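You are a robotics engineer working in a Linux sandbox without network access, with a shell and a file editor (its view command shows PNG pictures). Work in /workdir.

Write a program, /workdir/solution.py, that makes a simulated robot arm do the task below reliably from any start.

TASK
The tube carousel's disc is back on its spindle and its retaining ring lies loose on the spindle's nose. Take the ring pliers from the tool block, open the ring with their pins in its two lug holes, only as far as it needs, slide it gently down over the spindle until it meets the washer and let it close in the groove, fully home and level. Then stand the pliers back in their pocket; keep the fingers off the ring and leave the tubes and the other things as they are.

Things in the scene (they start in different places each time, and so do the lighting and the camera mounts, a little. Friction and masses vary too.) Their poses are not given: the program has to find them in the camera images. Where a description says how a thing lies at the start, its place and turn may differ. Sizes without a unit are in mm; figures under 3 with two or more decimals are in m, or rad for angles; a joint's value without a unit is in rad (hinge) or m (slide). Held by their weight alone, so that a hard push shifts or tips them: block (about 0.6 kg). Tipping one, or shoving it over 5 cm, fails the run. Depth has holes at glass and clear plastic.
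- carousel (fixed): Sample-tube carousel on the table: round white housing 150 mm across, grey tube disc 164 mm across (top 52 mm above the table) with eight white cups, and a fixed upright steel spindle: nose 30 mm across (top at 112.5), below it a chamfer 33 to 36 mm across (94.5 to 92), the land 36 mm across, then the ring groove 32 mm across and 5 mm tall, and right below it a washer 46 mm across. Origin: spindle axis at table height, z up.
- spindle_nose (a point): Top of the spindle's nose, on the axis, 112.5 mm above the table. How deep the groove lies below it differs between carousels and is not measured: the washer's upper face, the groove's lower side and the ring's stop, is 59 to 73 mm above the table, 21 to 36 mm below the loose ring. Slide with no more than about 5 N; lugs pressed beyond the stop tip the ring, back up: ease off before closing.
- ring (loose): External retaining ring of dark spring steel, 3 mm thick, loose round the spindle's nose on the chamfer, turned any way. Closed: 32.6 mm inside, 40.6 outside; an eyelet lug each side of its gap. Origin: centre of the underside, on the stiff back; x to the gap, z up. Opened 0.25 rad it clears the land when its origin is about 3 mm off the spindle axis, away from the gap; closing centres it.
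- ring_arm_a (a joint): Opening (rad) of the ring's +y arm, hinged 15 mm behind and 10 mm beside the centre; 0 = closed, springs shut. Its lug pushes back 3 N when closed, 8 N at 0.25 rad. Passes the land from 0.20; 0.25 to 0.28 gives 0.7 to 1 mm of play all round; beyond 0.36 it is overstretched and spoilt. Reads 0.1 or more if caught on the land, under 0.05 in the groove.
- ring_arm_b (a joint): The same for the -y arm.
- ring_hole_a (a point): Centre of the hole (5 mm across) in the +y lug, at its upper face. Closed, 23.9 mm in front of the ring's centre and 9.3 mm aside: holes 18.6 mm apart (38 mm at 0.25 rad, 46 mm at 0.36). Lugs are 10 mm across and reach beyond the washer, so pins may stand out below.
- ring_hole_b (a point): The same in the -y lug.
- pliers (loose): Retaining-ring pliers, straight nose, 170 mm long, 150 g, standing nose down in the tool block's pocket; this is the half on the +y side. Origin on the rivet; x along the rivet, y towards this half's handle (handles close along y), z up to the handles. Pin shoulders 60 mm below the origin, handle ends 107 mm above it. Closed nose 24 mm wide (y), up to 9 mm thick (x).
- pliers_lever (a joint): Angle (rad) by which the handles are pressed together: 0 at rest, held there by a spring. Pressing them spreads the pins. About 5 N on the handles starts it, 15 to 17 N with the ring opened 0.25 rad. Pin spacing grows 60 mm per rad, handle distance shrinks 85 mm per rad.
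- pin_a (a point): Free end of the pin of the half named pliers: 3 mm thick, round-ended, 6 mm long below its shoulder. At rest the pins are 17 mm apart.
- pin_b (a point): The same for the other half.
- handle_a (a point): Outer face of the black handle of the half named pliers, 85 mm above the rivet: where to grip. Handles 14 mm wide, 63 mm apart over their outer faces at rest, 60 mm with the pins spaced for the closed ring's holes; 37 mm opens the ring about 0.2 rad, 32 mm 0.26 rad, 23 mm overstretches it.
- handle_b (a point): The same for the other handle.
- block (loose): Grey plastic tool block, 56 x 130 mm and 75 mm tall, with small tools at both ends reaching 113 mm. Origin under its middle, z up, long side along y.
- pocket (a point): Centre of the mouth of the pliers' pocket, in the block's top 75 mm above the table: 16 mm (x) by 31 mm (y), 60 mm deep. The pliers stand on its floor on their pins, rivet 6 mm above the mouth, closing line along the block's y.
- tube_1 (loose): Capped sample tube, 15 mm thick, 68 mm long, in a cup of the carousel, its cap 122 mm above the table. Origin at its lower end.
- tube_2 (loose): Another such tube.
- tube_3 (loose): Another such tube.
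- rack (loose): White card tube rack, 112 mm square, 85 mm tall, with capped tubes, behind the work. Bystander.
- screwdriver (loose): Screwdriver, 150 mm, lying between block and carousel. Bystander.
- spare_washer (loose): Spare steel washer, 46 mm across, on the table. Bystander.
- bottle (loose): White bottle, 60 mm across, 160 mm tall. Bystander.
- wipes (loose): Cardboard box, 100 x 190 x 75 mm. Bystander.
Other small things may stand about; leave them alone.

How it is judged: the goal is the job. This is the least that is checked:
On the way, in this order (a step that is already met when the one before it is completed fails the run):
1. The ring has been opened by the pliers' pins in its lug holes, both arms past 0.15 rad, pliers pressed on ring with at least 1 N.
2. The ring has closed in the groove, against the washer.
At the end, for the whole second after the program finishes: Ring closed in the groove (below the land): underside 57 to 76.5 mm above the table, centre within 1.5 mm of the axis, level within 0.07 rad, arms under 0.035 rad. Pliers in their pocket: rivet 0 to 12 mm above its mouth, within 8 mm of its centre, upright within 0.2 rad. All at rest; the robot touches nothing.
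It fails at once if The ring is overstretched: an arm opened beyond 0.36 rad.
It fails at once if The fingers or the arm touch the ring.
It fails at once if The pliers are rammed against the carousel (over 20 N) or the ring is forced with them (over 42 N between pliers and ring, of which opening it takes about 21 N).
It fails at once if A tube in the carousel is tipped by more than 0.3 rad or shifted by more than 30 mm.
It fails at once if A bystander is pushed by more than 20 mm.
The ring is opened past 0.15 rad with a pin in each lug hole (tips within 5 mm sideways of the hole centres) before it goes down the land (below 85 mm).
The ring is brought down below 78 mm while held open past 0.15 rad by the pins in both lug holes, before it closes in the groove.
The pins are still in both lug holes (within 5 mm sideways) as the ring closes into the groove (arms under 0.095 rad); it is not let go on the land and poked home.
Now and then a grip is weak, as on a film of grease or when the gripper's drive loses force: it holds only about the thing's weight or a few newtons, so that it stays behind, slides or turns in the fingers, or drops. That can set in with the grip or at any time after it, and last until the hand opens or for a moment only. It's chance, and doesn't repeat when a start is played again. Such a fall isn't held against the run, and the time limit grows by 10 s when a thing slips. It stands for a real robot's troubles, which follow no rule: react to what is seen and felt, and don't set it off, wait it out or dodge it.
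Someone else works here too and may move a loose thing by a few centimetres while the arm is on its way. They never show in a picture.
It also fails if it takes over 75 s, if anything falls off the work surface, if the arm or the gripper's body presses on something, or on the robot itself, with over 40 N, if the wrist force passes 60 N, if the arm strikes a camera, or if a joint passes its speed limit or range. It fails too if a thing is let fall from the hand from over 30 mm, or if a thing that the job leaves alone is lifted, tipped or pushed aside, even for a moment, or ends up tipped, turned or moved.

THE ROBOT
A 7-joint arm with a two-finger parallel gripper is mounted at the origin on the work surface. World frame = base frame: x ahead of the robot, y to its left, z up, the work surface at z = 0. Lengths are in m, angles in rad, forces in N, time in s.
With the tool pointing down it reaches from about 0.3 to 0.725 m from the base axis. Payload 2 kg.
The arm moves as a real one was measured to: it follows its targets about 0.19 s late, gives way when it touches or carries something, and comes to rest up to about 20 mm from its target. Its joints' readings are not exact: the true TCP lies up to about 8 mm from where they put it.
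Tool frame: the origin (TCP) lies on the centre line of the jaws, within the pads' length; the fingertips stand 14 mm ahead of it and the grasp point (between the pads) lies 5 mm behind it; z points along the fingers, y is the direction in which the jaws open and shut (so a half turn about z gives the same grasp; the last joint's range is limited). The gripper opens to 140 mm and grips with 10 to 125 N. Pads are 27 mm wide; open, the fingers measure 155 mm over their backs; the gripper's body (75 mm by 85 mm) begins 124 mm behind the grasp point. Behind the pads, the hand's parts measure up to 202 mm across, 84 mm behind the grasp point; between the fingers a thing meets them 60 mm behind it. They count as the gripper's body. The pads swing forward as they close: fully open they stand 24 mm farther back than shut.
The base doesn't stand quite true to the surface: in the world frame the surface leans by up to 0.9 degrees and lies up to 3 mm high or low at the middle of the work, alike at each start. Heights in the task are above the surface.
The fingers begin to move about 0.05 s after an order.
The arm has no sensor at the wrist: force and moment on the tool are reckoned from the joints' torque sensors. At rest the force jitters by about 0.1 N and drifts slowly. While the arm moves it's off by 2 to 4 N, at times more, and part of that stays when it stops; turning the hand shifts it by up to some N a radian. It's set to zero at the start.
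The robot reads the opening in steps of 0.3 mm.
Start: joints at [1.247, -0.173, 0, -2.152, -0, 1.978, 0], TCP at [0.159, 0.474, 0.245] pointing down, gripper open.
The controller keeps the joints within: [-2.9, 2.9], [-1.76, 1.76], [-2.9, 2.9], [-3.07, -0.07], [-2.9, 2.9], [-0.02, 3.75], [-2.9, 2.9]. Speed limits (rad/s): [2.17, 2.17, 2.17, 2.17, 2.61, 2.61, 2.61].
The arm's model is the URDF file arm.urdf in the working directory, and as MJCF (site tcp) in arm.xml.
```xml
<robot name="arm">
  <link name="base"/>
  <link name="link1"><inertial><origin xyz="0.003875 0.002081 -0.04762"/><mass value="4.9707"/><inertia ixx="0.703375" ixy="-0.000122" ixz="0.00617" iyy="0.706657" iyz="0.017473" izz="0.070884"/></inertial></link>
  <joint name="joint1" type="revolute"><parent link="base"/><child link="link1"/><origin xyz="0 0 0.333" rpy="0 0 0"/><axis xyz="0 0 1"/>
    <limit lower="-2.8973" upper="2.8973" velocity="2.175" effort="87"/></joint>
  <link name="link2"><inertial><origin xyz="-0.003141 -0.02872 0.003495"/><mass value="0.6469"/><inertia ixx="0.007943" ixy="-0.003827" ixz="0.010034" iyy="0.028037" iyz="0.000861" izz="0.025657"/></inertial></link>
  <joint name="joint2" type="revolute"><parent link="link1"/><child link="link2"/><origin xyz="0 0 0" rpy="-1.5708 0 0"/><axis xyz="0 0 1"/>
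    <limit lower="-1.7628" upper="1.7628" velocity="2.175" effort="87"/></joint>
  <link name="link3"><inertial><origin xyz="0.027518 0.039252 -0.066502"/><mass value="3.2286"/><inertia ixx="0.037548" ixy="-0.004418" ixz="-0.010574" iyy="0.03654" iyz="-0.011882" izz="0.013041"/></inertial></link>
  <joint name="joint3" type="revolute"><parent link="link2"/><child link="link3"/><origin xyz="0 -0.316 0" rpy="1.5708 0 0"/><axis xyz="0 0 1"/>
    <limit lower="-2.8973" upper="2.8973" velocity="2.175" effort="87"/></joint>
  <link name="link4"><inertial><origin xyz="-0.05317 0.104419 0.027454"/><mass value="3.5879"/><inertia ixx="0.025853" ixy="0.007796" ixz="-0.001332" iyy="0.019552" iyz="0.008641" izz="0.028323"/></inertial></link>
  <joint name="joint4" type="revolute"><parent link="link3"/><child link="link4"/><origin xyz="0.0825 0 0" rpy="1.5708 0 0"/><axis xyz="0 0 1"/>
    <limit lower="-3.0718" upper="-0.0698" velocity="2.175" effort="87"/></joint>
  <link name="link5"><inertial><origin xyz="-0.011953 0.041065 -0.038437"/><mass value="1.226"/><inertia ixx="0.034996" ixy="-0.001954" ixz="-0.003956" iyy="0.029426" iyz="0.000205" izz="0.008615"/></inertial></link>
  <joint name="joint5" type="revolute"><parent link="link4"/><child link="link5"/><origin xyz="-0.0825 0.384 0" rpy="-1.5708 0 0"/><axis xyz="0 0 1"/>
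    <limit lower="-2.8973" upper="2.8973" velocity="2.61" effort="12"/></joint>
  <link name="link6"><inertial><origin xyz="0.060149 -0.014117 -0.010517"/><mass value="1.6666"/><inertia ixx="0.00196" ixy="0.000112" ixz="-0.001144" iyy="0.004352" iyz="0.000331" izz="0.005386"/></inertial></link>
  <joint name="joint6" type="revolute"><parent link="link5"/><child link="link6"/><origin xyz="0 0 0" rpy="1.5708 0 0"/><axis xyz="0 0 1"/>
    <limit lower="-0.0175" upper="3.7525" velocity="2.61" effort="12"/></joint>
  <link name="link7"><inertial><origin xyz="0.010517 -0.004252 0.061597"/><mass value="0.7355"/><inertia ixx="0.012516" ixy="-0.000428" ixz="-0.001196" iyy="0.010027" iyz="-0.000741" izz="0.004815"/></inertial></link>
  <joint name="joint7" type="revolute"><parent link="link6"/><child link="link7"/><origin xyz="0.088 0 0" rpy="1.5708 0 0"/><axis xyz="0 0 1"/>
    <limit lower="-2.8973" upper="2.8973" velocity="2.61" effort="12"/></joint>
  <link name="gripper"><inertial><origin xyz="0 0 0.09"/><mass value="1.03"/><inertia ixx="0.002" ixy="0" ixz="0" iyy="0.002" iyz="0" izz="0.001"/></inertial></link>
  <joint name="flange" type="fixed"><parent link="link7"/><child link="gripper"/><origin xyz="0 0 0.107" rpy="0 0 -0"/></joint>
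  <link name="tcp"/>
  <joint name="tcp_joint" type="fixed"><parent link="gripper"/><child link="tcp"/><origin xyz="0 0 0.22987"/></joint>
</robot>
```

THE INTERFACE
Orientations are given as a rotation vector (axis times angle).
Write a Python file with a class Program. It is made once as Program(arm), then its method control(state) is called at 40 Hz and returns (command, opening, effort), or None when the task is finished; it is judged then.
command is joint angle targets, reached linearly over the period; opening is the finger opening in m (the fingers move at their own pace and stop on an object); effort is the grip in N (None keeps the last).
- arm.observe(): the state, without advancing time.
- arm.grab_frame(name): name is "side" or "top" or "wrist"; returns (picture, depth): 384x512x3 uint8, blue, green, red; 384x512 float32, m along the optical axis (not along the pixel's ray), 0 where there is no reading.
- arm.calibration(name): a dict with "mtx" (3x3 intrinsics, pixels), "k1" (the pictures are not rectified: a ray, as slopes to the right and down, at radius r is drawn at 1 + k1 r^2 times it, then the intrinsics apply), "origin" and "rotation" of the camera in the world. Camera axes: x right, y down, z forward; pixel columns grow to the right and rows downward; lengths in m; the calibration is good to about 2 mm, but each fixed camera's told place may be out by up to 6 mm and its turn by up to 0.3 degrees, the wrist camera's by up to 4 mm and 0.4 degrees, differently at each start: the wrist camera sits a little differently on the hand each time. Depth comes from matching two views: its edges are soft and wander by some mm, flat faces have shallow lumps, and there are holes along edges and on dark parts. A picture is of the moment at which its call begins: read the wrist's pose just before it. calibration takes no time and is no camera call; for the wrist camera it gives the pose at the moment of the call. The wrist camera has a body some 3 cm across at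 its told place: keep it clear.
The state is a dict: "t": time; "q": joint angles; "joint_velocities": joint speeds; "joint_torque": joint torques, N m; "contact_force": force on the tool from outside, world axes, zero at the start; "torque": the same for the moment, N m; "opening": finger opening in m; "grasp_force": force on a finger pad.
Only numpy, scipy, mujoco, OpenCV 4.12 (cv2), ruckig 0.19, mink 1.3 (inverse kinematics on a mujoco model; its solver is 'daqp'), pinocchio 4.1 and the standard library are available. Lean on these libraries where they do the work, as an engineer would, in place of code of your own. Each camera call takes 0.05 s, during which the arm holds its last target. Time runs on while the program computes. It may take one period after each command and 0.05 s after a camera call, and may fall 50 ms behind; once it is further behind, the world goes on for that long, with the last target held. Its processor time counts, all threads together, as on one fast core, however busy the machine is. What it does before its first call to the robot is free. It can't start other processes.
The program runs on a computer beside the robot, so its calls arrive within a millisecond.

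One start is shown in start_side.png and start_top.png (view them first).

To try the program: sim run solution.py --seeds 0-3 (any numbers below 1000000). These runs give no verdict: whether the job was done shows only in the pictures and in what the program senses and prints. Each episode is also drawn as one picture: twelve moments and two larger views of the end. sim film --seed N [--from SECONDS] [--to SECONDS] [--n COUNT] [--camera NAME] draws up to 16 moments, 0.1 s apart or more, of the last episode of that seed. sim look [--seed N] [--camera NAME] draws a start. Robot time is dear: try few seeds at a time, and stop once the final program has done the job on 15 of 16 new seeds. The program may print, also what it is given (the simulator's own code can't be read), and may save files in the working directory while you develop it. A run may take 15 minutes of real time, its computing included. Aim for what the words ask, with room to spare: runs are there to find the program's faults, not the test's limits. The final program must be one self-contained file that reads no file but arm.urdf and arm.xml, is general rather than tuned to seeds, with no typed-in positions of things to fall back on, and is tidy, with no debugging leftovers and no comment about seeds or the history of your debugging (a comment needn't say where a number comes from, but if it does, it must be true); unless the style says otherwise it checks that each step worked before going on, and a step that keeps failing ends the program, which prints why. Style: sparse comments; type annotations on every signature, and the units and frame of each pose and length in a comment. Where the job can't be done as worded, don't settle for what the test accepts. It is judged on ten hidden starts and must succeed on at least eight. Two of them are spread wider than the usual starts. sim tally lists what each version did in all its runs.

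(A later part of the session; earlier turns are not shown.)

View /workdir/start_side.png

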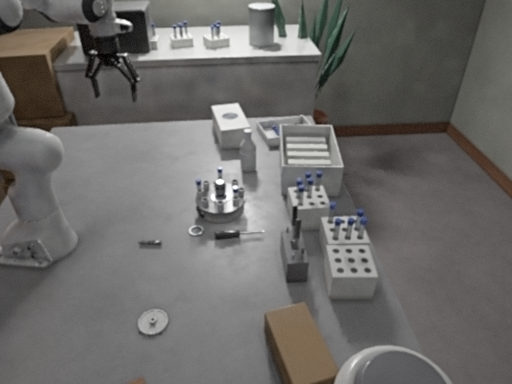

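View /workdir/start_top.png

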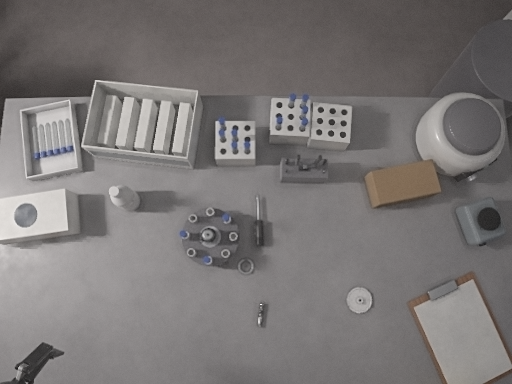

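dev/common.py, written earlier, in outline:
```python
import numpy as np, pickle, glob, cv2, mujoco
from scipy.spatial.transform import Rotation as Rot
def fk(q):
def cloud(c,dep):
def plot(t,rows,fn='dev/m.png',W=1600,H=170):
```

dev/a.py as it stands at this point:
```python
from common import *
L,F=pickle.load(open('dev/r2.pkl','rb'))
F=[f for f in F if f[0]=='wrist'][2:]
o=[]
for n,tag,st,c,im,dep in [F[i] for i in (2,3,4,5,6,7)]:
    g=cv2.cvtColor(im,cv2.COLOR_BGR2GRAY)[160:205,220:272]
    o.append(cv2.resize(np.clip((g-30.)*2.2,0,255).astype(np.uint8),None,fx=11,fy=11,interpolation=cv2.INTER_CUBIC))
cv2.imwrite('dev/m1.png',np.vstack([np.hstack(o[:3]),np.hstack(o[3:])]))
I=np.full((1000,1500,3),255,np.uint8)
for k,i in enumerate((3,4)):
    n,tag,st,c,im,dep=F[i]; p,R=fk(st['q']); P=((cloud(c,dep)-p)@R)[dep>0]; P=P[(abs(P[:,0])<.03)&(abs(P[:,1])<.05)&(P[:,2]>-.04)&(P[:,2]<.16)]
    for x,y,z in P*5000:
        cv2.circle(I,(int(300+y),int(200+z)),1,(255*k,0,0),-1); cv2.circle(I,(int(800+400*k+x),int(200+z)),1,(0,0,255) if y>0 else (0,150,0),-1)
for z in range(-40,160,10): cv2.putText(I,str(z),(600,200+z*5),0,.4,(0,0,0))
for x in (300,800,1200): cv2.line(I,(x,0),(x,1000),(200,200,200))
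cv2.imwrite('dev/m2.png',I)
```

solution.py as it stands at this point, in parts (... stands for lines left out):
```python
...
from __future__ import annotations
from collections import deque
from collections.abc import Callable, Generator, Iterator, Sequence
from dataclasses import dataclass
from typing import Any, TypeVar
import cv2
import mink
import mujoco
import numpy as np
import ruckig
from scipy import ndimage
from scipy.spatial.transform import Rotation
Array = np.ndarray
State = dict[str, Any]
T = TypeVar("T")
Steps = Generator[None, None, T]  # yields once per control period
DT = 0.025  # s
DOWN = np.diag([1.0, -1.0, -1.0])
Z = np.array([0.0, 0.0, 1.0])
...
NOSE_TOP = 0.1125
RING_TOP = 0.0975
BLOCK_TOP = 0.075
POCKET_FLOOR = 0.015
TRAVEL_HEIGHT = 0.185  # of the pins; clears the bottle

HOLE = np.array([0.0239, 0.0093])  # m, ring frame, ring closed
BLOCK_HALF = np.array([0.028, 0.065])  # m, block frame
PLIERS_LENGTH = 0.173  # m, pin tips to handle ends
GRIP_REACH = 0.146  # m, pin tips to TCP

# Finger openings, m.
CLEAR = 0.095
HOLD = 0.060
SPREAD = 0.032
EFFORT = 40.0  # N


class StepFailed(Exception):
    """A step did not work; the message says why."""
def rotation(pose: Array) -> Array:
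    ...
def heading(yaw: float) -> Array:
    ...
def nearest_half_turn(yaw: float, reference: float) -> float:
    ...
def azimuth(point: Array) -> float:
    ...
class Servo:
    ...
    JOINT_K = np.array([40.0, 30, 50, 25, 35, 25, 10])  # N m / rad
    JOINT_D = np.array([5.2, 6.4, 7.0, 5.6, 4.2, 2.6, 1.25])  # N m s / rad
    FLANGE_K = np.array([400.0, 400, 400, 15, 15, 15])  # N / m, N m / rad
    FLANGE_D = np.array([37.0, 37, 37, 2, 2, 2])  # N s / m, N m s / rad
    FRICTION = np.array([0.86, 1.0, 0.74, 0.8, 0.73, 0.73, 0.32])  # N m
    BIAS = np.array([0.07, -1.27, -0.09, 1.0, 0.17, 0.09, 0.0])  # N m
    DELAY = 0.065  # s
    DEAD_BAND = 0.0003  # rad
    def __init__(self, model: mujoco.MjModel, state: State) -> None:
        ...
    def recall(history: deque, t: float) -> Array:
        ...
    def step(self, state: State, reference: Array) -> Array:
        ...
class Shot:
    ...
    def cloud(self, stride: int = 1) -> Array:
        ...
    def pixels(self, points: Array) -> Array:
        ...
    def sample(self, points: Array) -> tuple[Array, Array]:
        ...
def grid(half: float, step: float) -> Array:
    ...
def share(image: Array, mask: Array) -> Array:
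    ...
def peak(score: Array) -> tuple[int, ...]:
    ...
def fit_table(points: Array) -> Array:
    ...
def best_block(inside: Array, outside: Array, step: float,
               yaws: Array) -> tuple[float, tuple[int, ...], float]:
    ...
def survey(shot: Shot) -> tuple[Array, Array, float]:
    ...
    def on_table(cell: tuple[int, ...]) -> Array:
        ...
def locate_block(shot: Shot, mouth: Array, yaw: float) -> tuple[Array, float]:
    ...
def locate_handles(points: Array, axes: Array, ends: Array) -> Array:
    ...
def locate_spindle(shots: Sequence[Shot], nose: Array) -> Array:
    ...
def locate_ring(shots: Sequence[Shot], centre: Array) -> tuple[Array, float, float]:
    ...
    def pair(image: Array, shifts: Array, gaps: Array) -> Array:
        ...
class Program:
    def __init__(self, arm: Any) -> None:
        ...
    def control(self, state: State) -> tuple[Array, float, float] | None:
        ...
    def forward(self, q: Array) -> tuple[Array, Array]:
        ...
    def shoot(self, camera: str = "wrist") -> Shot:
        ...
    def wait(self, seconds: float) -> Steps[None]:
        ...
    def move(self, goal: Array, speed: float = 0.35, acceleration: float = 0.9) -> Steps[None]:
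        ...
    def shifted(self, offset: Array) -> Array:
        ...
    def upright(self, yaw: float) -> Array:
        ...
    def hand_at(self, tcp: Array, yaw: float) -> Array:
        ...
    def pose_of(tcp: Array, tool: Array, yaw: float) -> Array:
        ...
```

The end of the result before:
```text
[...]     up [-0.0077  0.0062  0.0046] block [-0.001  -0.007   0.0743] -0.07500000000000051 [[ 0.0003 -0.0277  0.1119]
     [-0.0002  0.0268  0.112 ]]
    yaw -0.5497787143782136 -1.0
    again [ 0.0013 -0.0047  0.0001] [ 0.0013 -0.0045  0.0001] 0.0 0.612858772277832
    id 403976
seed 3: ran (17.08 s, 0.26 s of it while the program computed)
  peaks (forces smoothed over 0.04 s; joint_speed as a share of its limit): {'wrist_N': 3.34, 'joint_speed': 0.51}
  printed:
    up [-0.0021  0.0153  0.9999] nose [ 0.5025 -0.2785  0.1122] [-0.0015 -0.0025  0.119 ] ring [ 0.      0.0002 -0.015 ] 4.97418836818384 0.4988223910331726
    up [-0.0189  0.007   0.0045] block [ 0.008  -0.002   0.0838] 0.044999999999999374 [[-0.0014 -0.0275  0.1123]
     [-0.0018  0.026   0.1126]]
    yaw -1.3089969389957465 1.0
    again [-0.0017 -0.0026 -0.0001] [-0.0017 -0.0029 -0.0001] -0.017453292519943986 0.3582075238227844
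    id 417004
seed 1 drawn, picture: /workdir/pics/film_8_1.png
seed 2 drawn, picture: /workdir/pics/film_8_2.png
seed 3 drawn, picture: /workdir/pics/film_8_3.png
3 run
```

```bash
cd /workdir; cat >> dev/common.py <<'E'
import sys; sys.path.insert(0,'.')
import solution as S
def load(i):
    L,F=pickle.load(open(f'dev/run_{i}.pkl','rb'))
    return L,[(t,c,w,S.Shot(**dict(s,grey=s['grey'].astype(np.float32)))) for t,c,w,s in F]
def zoom(a,k,lo=None,hi=None):
    lo=np.nanmin(a) if lo is None else lo; hi=np.nanmax(a) if hi is None else hi
    return cv2.resize(np.clip((np.nan_to_num(a)-lo)/(hi-lo)*255,0,255).astype(np.uint8),None,fx=k,fy=k,interpolation=cv2.INTER_CUBIC)
E
cat > dev/a.py <<'E'
from common import *
rows=[]
for i in (392558,403976,417004):
    L,F=load(i); sw=[f[3] for f in F[-24:]]
    G=np.array([s.grey[160:205,222:272] for s in sw]); D=np.array([s.depth[160:205,222:272] for s in sw])
    fg=np.where(D==0,.5,D<.375).mean(0)
    rows.append(np.hstack([zoom(G.mean(0),8),zoom(G.std(0),8,0),zoom(fg,8),zoom(G[12],8)]))
    for f in F[1:8]:
        s=f[3]; pl=S.fit_table(s.cloud(4)); n=np.r_[-pl[:2],1]; print(round(f[0],1),n,s.tool.T@n, np.arctan2(s.tool[1,0],s.tool[0,0]).round(2), s.tcp)
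    print('top',-S.fit_table((lambda P:P[(P[:,0]>.25)&(P[:,0]<.8)&(abs(P[:,1])<.5)])(F[0][3].cloud(2))))
cv2.imwrite('dev/m1.png',np.vstack(rows))
E
python dev/a.py
```

View /workdir/dev/m1.png

```text
3.3 [-0.0018  0.015   1.    ] [-0.0121 -0.0114 -1.    ] -0.59 [ 0.4651 -0.3143  0.2073]
3.4 [-0.0017  0.0148  1.    ] [-0.0119 -0.0113 -1.    ] -0.59 [ 0.4649 -0.3146  0.2073]
6.1 [-0.0237  0.0043  1.    ] [-0.0224  0.0115 -1.    ] -0.0 [0.6163 0.3192 0.2458]
7.3 [-0.0255  0.0035  1.    ] [-0.0226  0.0131 -1.    ] -0.09 [0.6321 0.3092 0.1646]
8.1 [-0.025   0.0036  1.    ] [-0.0205  0.0118 -1.    ] -0.09 [0.6326 0.3099 0.1655]
13.3 [0.0033 0.0136 1.    ] [-0.0013 -0.0027 -1.0001] -1.95 [ 0.4192 -0.342   0.2707]
13.4 [0.0033 0.0137 1.    ] [-0.0012 -0.0037 -1.0001] -1.95 [ 0.4195 -0.3422  0.2706]
top [-0.0019 -0.0121 -0.0011]
2.1 [-0.0142  0.0016  1.    ] [-0.0138 -0.0045 -1.    ] 0.2 [0.5229 0.1082 0.2119]
2.1 [-0.0142  0.0016  1.    ] [-0.0139 -0.0045 -1.    ] 0.2 [0.523  0.1078 0.2119]
3.8 [-0.0077  0.0062  1.    ] [ 0.0044 -0.0068 -1.    ] -0.39 [ 0.4796 -0.148   0.2406]
5.0 [-0.008   0.0049  1.    ] [ 0.0043 -0.0056 -1.    ] -0.47 [ 0.4774 -0.1553  0.161 ]
5.8 [-0.008   0.0049  1.    ] [ 0.0071 -0.0061 -1.    ] -0.47 [ 0.4785 -0.1557  0.1618]
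10.0 [-0.0155  0.0039  1.    ] [-0.0014 -0.0017 -1.0001] -0.55 [0.516  0.0781 0.2735]
10.0 [-0.0156  0.0039  1.    ] [-0.0016 -0.0015 -1.0001] -0.55 [0.516  0.0781 0.2734]
top [-0.0049 -0.0073  0.0009]
3.3 [-0.0021  0.0153  1.    ] [-0.0117 -0.0126 -1.    ] -0.5 [ 0.5389 -0.2948  0.2019]
3.3 [-0.002   0.0154  1.    ] [-0.0117 -0.0127 -1.    ] -0.5 [ 0.5387 -0.2952  0.2019]
5.7 [-0.0189  0.007   1.    ] [-0.0125  0.0149 -1.    ] -0.39 [0.532  0.2233 0.2351]
6.9 [-0.0181  0.0061  1.    ] [-0.0117  0.0137 -1.    ] -0.35 [0.5382 0.2237 0.1649]
7.6 [-0.0179  0.0061  1.    ] [-0.0102  0.0125 -1.    ] -0.35 [0.5388 0.2239 0.1657]
12.6 [0.0014 0.0179 1.    ] [-0.0006 -0.0049 -1.0001] -1.31 [ 0.512  -0.3126  0.2724]
12.6 [0.0014 0.0178 1.    ] [-0.0006 -0.0049 -1.0001] -1.31 [ 0.512  -0.3125  0.2723]
top [-0.0007 -0.0037  0.0061]
```

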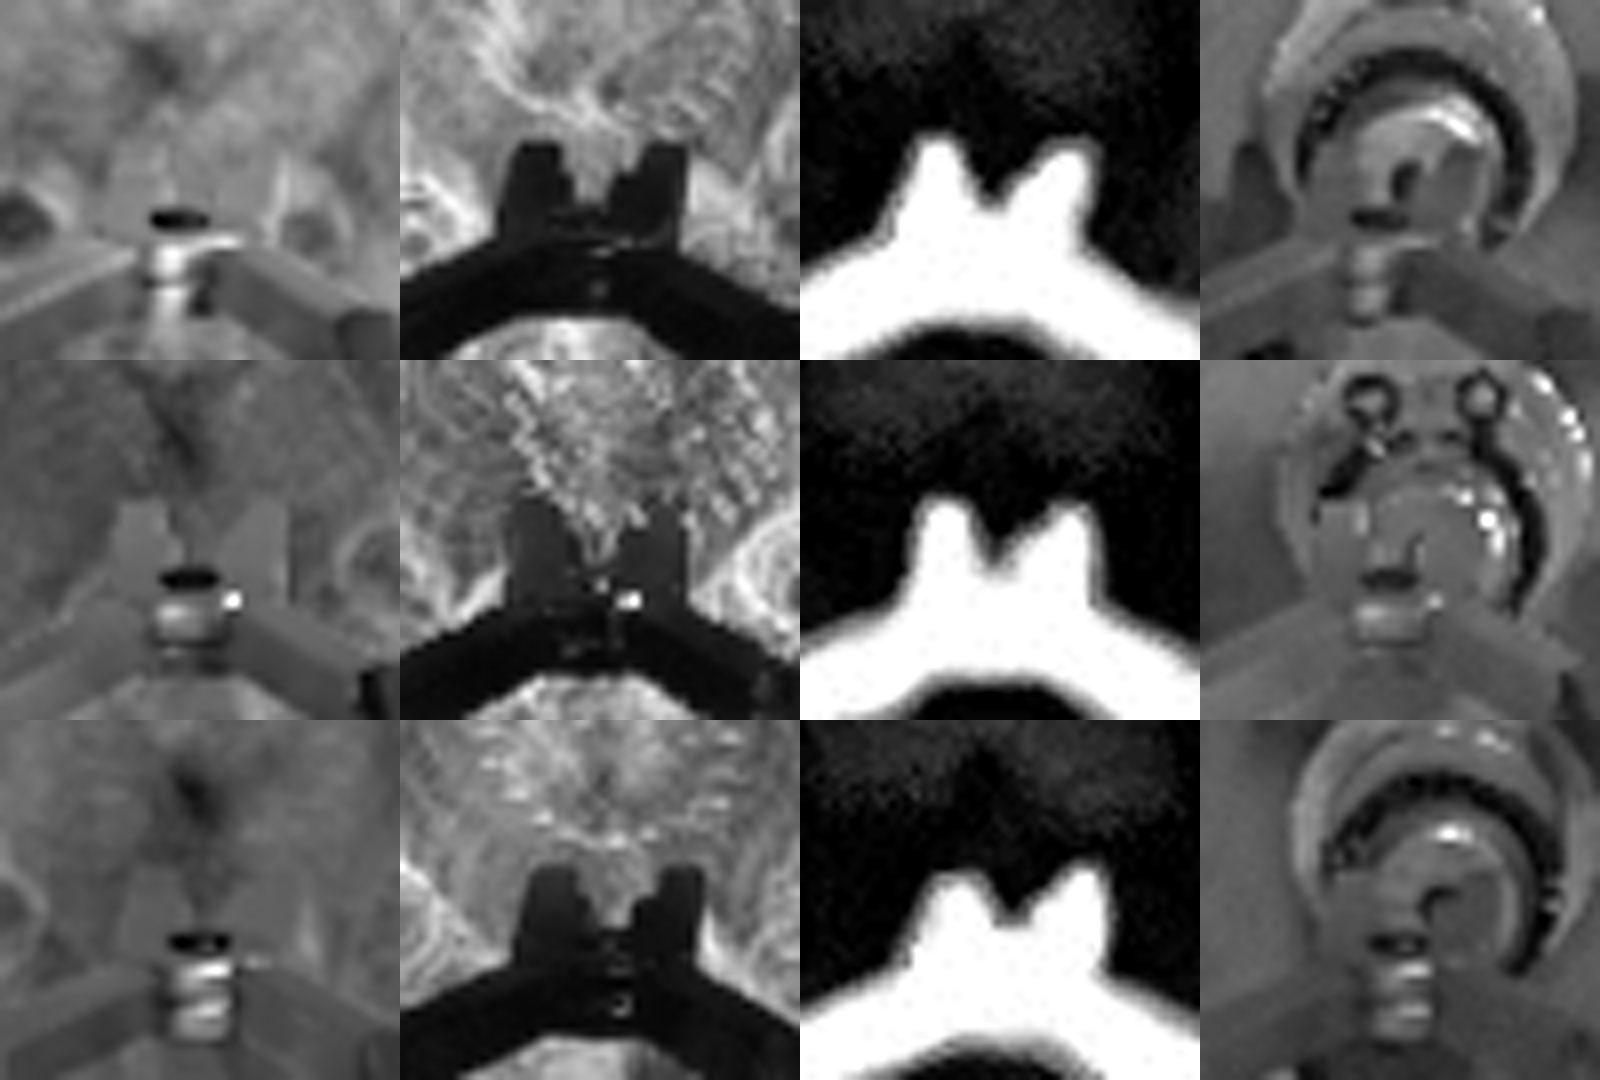

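```bash
cd /workdir; python - <<'E'
s=open('solution.py').read()
s=s.replace('#TIPS','''def held_handles(shots: Sequence[Shot]) -> Array:
    """Both handle ends (+y first) in the tool frame, the pliers being held between the fingers."""
    local = np.vstack([(shot.cloud() - shot.tcp) @ shot.tool for shot in shots])
    local = local[(abs(local - [0, 0, -0.01]) < [0.035, 0.045, 0.05]).all(1)]
    pads = local[local[:, 2] < -0.04, 1]
    if min((pads > 0).sum(), (pads < 0).sum()) < 20:
        raise StepFailed("the fingers are not seen")
    faces = np.percentile(pads[pads > 0], 3), np.percentile(pads[pads < 0], 97)
    found = []
    for face in faces:
        inward = np.sign(face) * (face - local[:, 1])
        handle = local[(inward > 0.003) & (inward < 0.009)]
        if len(handle) < 25:
            raise StepFailed("the pliers are not between the fingers")
        end = handle[handle[:, 2] < np.percentile(handle[:, 2], 10) + 0.004]
        found.append([np.mean(np.percentile(end[:, 0], [5, 95])), face, np.median(end[:, 2])])
    return np.array(found)


def locate_shoulders(shots: Sequence[Shot], ends: Array) -> tuple[Array, float]:
    """Midpoint of the pins' shoulders in the tool frame, and the clarity of the fit (1 at best).

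    The polished nose hardly differs from what lies behind it, but it keeps still in pictures
    taken on the move. Its outline is fitted to the edge of that still region.
    """
    frames = np.log(np.array([shot.grey[120:260, 190:310] for shot in shots]) + 10)
    change = np.zeros_like(shots[0].grey)
    change[120:260, 190:310] = np.minimum(abs(np.diff(frames, axis=0)), 0.4).mean(0)
    shot, top = shots[0], ends.mean(0)
    across = (ends[0] - ends[1]) * [1, 1, 0]
    across /= np.linalg.norm(across)
    length = PLIERS_LENGTH - PIN_LENGTH

    # Points along the edges of each prong's near face (pliers frame) and steps across them.
    outline, outward = [], []
    for side in (-1, 1):
        for start, stop, count, normal in (([-0.0025, 0.0073, 0], [-0.0025, 0.0117, 0], 10, [-1, 0, 0]),
                                           ([-0.0026, 0.0128, 0.004], [-0.004, 0.0125, 0.035], 6, [0, 1, 0]),
                                           ([-0.0026, 0.0060, 0.004], [-0.003, 0.0045, 0.018], 3, [0, -1, 0])):
            outline.append(np.linspace(start, stop, count) * [1, side, 1])
            outward.append(np.tile(normal, (count, 1)) * [1, side, 1])
    outline, outward = np.vstack(outline), np.vstack(outward)

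    centre = top + length * Z
    for half, step, gap in ((0.024, 0.0008, 0.0014), (0.0016, 0.0001, 0.0009)):
        places = (centre + grid(half, step)).reshape(-1, 3)
        places[:, 2] = top[2] + np.sqrt(length**2 - ((places - top)[:, :2] ** 2).sum(1))
        axis = (top - centre) / length
        axes = np.c_[np.cross(-across, axis), -across, axis]
        outer, inner = (cv2.remap(change, shot.pixels(
            (places[:, None] + (outline + way * gap * outward) @ axes.T) @ shot.tool.T + shot.tcp),
            None, cv2.INTER_LINEAR) for way in (1, -1))
        clarity = ((outer - inner) / (outer + inner + 0.02)).mean(1)
        best = np.argmax(clarity if half > 0.01 else (outer - inner).mean(1))
        centre = places[best]
    return centre, float(clarity[best])
''')
s=s.replace("GRIP_REACH","PIN_LENGTH = 0.006\nGRIP_REACH",1)
open('solution.py','w').write(s)
E
cat > dev/a.py <<'E'
from common import *
import time
rows=[]
for i in (392558,403976,417004):
    L,F=load(i); sw=[f[3] for f in F[-24:]]
    print([(round(l['op']*1e3,1),round(l['opening']*1e3,1),round(l['grasp_force'],1)) for l in L if .0599<l['opening']<.069][:10])
    for sub in (sw,sw[::2],sw[1::2],sw[:12],sw[12:]):
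        t=time.time(); e=S.held_handles(sub[::6]); c,q=S.locate_shoulders(sub,e); print(e.ravel()*1e3,c*1e3,round(q,2),round(time.time()-t,3))
    s=sw[0]; G=np.log(np.array([s.grey[160:260,195:300] for s in sw])+10); I=cv2.cvtColor(zoom(np.minimum(abs(np.diff(G,axis=0)),.4).mean(0),6),cv2.COLOR_GRAY2BGR)
    J=cv2.cvtColor(zoom(G.mean(0),6),cv2.COLOR_GRAY2BGR)
    for p in [c+[-.0025,y,0] for y in (-.0128,-.0065,.0065,.0128)]+list(e):
        u=(s.pixels(s.tool@p+s.tcp)-[195,160]+.5)*6
        for K in I,J: cv2.circle(K,tuple(u.astype(int)),2,(0,0,255),-1)
    rows.append(np.vstack([I,J]))
cv2.imwrite('dev/m1.png',np.hstack(rows))
E
python dev/a.py
```

View /workdir/dev/m1.png

```text
[(np.float64(65.0), 68.2, 0.0), (np.float64(64.0), 67.3, 0.0), (np.float64(63.0), 66.2, 0.0), (np.float64(62.0), 65.3, 0.4), (np.float64(61.0), 64.4, 4.7), (np.float64(60.0), 63.5, 4.4), (np.float64(60.0), 62.3, 4.6), (np.float64(60.0), 61.4, 4.2), (np.float64(60.0), 60.5, 4.4), (np.float64(60.0), 60.2, 4.3)]
[ -1.7178  32.251  -24.2589  -0.6487 -26.6158 -25.6471] [  0.4168  -0.6824 142.0026] 0.37 0.091
[ -1.8438  32.2158 -24.2765  -0.6445 -26.5147 -25.6758] [  0.4558  -0.5495 141.9806] 0.45 0.045
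[ -1.7459  32.3337 -24.2359  -0.7551 -27.0857 -25.7133] [  0.3495  -0.976  141.9789] 0.35 0.044
[ -1.7085  32.4126 -24.4282  -0.5001 -26.959  -25.7445] [  0.4957  -0.3732 141.8772] 0.34 0.044
[ -1.7264  32.1302 -24.141   -0.6777 -26.0929 -25.5075] [  0.198   -0.7814 142.1267] 0.38 0.045
[(np.float64(65.0), 68.2, 0.0), (np.float64(64.0), 67.3, 0.0), (np.float64(63.0), 66.2, 0.0), (np.float64(62.0), 65.3, 0.6), (np.float64(61.0), 64.4, 4.8), (np.float64(60.0), 63.5, 4.7), (np.float64(60.0), 62.3, 5.1), (np.float64(60.0), 61.4, 4.6), (np.float64(60.0), 60.5, 4.7), (np.float64(60.0), 60.2, 4.0)]
[ -0.1612  28.7994 -23.8489  -0.4988 -30.6223 -24.0536] [ -0.13    -0.4114 143.0478] 0.25 0.078
[ -0.0201  28.8878 -23.6958  -0.539  -30.6173 -24.0732] [ -0.1796  -0.4647 143.115 ] 0.27 0.043
[ -0.1481  28.7551 -23.8638  -0.2967 -30.7821 -23.8612] [  0.0776  -0.4135 143.1361] 0.26 0.043
[ -0.201   28.8499 -23.7864  -0.1784 -30.4513 -24.1282] [  0.5103  -0.4007 143.0407] 0.28 0.043
[ -0.1005  28.7387 -23.8529  -0.5369 -30.791  -23.9335] [ -0.2187  -0.6261 143.1063] 0.26 0.042
[(np.float64(65.0), 68.2, 0.0), (np.float64(64.0), 67.3, 0.0), (np.float64(63.0), 66.2, 0.0), (np.float64(62.0), 65.3, 0.2), (np.float64(61.0), 64.4, 4.8), (np.float64(60.0), 63.5, 4.2), (np.float64(60.0), 62.3, 4.5), (np.float64(60.0), 61.4, 4.2), (np.float64(60.0), 60.5, 4.5), (np.float64(60.0), 60.2, 4.0)]
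[ -1.6291  29.4993 -24.5402  -1.5373 -29.8625 -25.7792] [  0.8168  -3.1816 141.7961] 0.23 0.07
[ -1.4685  29.748  -24.5846  -1.6061 -29.9322 -25.8341] [  1.5627  -3.5921 141.7252] 0.24 0.044
[ -1.7369  29.7254 -24.4593  -1.3882 -29.8993 -25.829 ] [  0.8374  -3.1869 141.8098] 0.27 0.045
[ -1.718   29.5203 -24.4377  -1.6594 -29.8622 -25.8084] [  1.5113  -2.6709 141.8276] 0.25 0.044
[ -1.5814  29.4583 -24.6158  -1.3428 -29.8802 -25.7346] [  0.8379  -3.511  141.7764] 0.22 0.043
```

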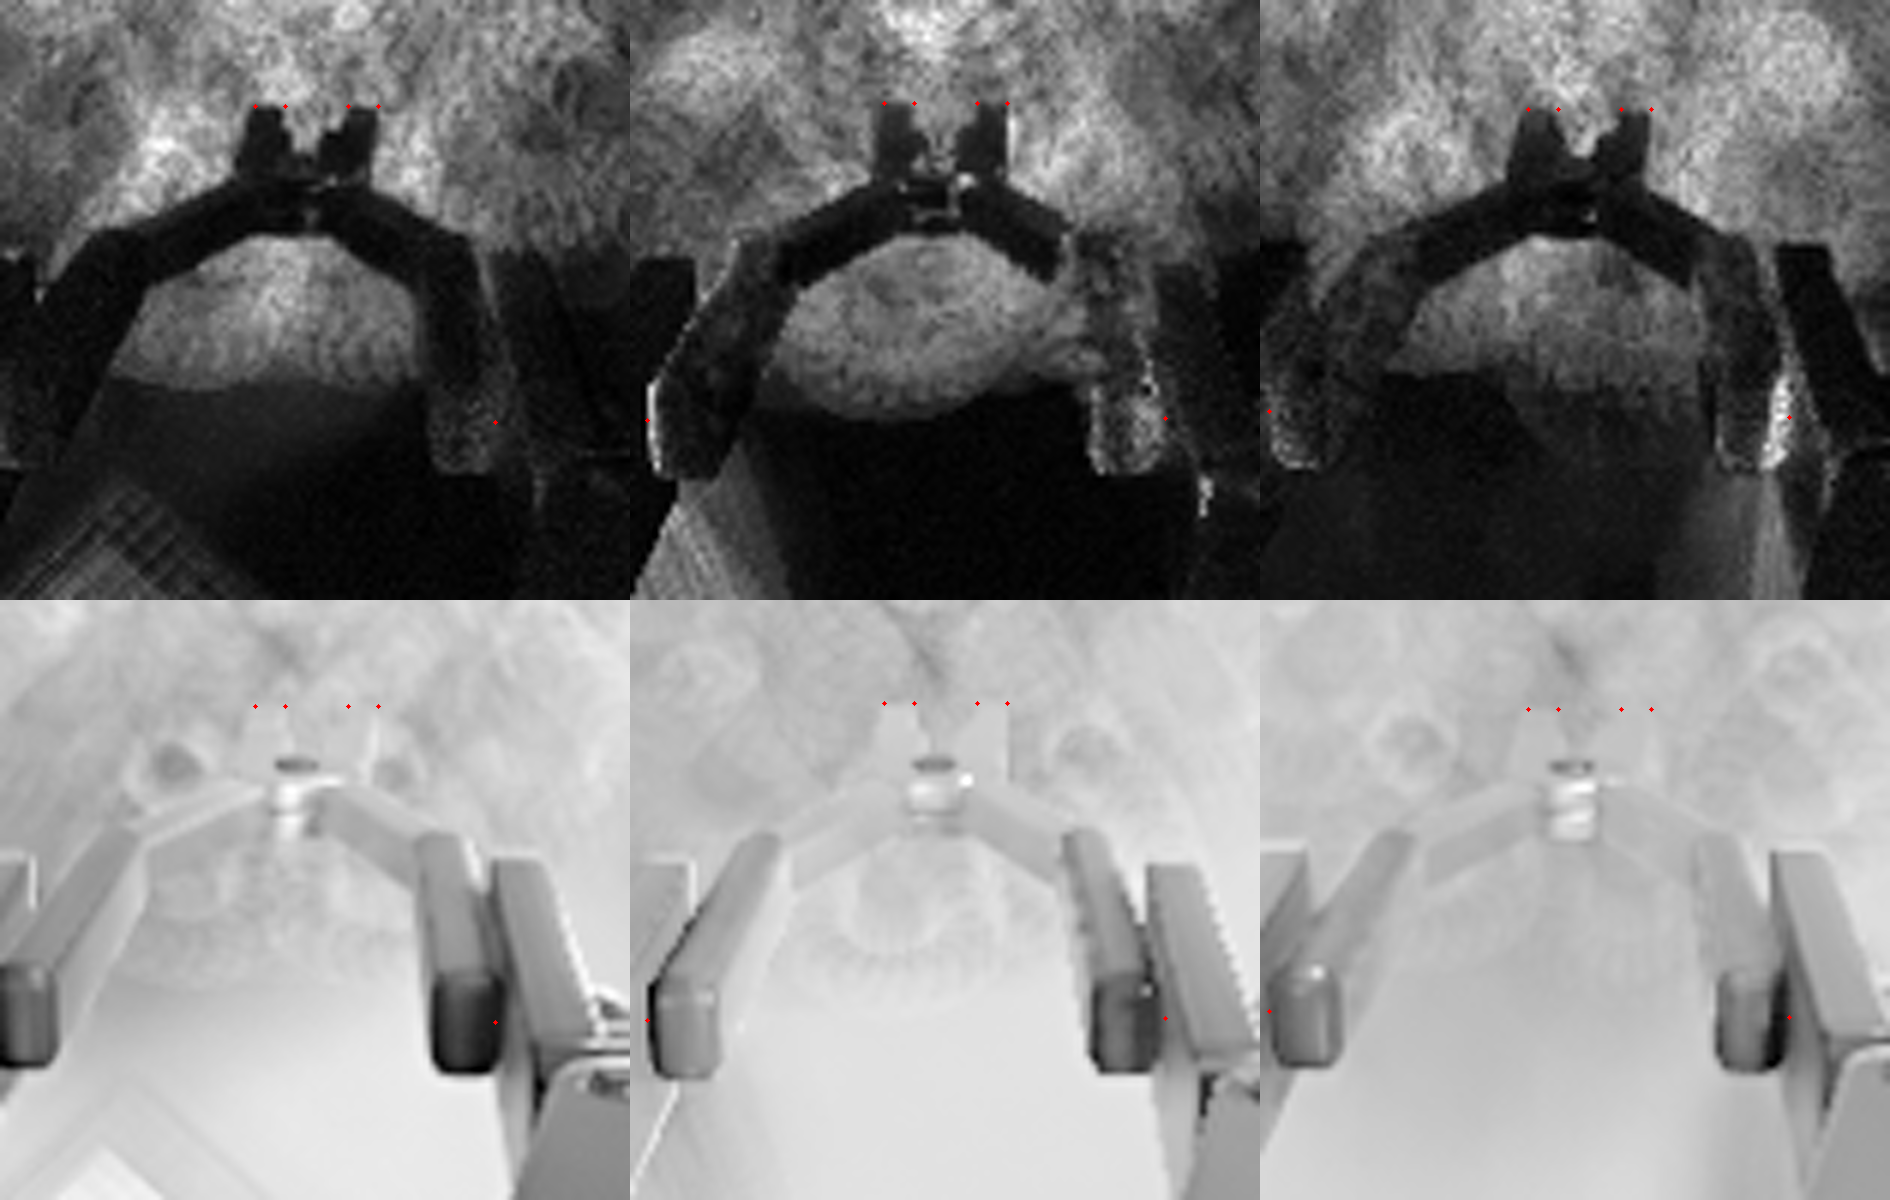

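```bash
cd /workdir; cat > dev/a.py <<'E'
from common import *
rows=[]
for i in (392558,403976,417004):
    L,F=load(i); sw=[f[3] for f in F[-24:]]
    e=S.held_handles(sw[::6]); c,q=S.locate_shoulders(sw,e); s=sw[0]
    G=np.log(np.array([s.grey for s in sw])+10); C=np.minimum(abs(np.diff(G,axis=0)),.4).mean(0).astype(np.float32)
    P=c+[.004,0,0]+S.grid(.024,.00008)
    I=cv2.cvtColor(zoom(cv2.remap(C,s.pixels(P@s.tool.T+s.tcp),None,cv2.INTER_CUBIC),1,0,.25),cv2.COLOR_GRAY2BGR)
    for k in range(-24,25,4):
        u=int(300+k*12.5); col=(0,0,255) if k==0 else (0,110,0); cv2.line(I,(u,0),(u,600),col); cv2.line(I,(0,u-50),(600,u-50),col)
    rows.append(I)
cv2.imwrite('dev/m1.png',np.hstack(rows))
E
python dev/a.py
```

View /workdir/dev/m1.png

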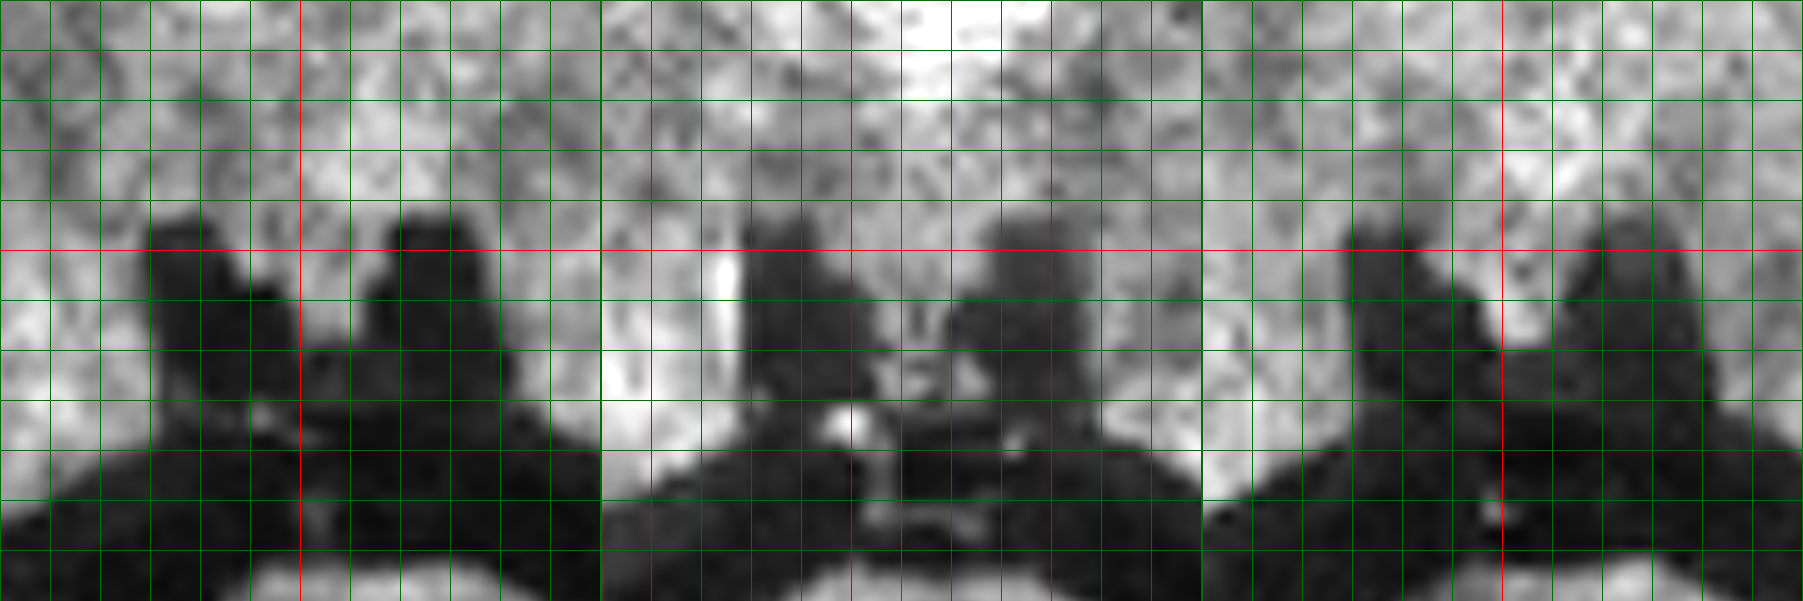

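```bash
cd /workdir; python - <<'E'
s=open('solution.py').read()
a=s.index('def locate_shoulders'); b=s.index('class Program')
s=s[:a]+'''def locate_shoulders(shots: Sequence[Shot], ends: Array, widen: float = 0.0) -> tuple[Array, float]:
    """Midpoint of the pins' shoulders in the tool frame, and the clarity of the fit (1 at best).

    The polished nose hardly differs from what lies behind it, but it keeps still in pictures
    taken on the move. Its outline is fitted to the edge of that still region.
    """
    shot, top = shots[0], ends.mean(0)
    length = PLIERS_LENGTH - PIN_LENGTH
    centre = top + length * Z
    column, row = shot.pixels(shot.tool @ centre + shot.tcp).astype(int)
    window = np.s_[max(row - 35, 0):row + 35, max(column - 40, 0):column + 40]
    frames = np.log(np.array([each.grey[window] for each in shots]) + 10)
    change = np.minimum(abs(np.diff(frames, axis=0)), 0.3).mean(0)
    still, moving = np.percentile(change, 10), np.percentile(change[:35, 25:55], 30)
    motion = np.zeros_like(shot.grey)
    motion[window] = np.clip((change - still) / max(moving - still, 0.02), 0, 1)

    outline, outward = [], []
    for side in (-1, 1):
        for start, stop, count, normal in PRONG_EDGES:
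            outline.append((np.linspace(start, stop, count) / 1000 + [0, widen, 0]) * [1, side, 1])
            outward.append(np.tile(normal, (count, 1)) * [1, side, 1])
    outline, outward = np.vstack(outline), np.vstack(outward)

    for half, step, gap in ((0.024, 0.0008, 0.0014), (0.0016, 0.0001, 0.0009)):
        places = (centre + grid(half, step)).reshape(-1, 3)
        places[:, 2] = top[2] + np.sqrt(length**2 - ((places - top)[:, :2] ** 2).sum(1))
        axes = pliers_axes(ends, centre)
        outer, inner = (cv2.remap(motion, shot.pixels(
            (places[:, None] + (outline + way * gap * outward) @ axes.T) @ shot.tool.T + shot.tcp),
            None, cv2.INTER_LINEAR) for way in (1, -1))
        clarity = (outer - inner).mean(1)
        centre = places[np.argmax(clarity)]
    return centre, float(clarity.max())


def pliers_axes(ends: Array, shoulders: Array) -> Array:
    """The held pliers' axes in the tool frame: z up the handles, x near the tool's x."""
    z = ends.mean(0) - shoulders
    x = np.cross(ends[1] - ends[0], z)
    x, z = x / np.linalg.norm(x), z / np.linalg.norm(z)
    return np.c_[x, np.cross(z, x), z]


'''+s[b:]
s=s.replace('''# Finger openings''','''# Edges of a prong's face as the wrist camera sees them, at the opening HOLD: start, end (mm, pliers
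# frame about the shoulders' midpoint), number of samples, outward direction.
PRONG_EDGES = (
    ([-2.5, 7.3, 0], [-2.5, 11.6, 0], 10, [-1, 0, 0]),
    ([-2.6, 12.7, 5], [-4.0, 12.4, 45], 8, [0, 1, 0]),
    ([-2.6, 6.2, 4], [-3.0, 5.8, 14], 3, [0, -1, 0]),
)

# Finger openings''').replace("HOLD = 0.060","HOLD = 0.062")
open('solution.py','w').write(s)
E
cat > dev/a.py <<'E'
from common import *
for i in (392558,403976,417004):
    L,F=load(i); sw=[f[3] for f in F[-24:]]
    for sub in (sw,sw[::2],sw[1::2],sw[:12],sw[12:]):
        e=S.held_handles(sw[::6]); print(*[(S.locate_shoulders(sub,e,w)[0][:2]*1e3,round(S.locate_shoulders(sub,e,w)[1],2)) for w in (0.0002,.00055,.0009)])
E
python dev/a.py
```

```text
(array([ 0.5168, -0.6824]), 0.63) (array([ 0.5168, -0.6824]), 0.62) (array([ 0.5168, -0.6824]), 0.57)
(array([ 0.5168, -0.5824]), 0.7) (array([ 0.5168, -0.4824]), 0.68) (array([ 0.5168, -0.3824]), 0.62)
(array([ 0.5168, -0.6824]), 0.57) (array([ 0.5168, -0.6824]), 0.54) (array([ 0.5168, -0.6824]), 0.48)
(array([ 0.7168, -0.6824]), 0.55) (array([ 0.6168, -0.6824]), 0.54) (array([ 0.6168, -0.7824]), 0.5)
(array([ 0.5168, -0.5824]), 0.64) (array([ 0.5168, -0.4824]), 0.63) (array([ 0.5168, -0.3824]), 0.57)
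(array([-0.13  , -0.3114]), 0.53) (array([-0.13  , -0.2114]), 0.51) (array([-0.13  , -0.1114]), 0.48)
(array([-0.23  , -0.6114]), 0.49) (array([-0.13  , -0.5114]), 0.48) (array([-0.23  , -0.2114]), 0.44)
(array([ 0.57  , -0.9114]), 0.56) (array([ 0.57  , -0.7114]), 0.53) (array([ 0.57  , -0.4114]), 0.45)
(array([ 0.57  , -0.3114]), 0.54) (array([ 0.57  , -0.4114]), 0.52) (array([ 0.57  , -0.1114]), 0.5)
(array([-0.53  , -0.9114]), 0.49) (array([-0.53  , -0.8114]), 0.44) (array([-0.53  , -0.5114]), 0.37)
(array([ 1.5168, -3.0816]), 0.44) (array([ 1.4168, -3.0816]), 0.43) (array([ 1.4168, -2.9816]), 0.39)
(array([ 1.5168, -3.0816]), 0.44) (array([ 1.5168, -3.0816]), 0.44) (array([ 1.5168, -2.8816]), 0.39)
(array([ 0.9168, -3.0816]), 0.49) (array([ 1.1168, -3.0816]), 0.48) (array([ 1.3168, -3.0816]), 0.44)
(array([ 1.5168, -3.0816]), 0.38) (array([ 1.5168, -3.1816]), 0.35) (array([ 1.4168, -3.2816]), 0.29)
(array([ 1.1168, -3.2816]), 0.41) (array([ 1.4168, -3.2816]), 0.41) (array([ 1.5168, -2.9816]), 0.37)
```

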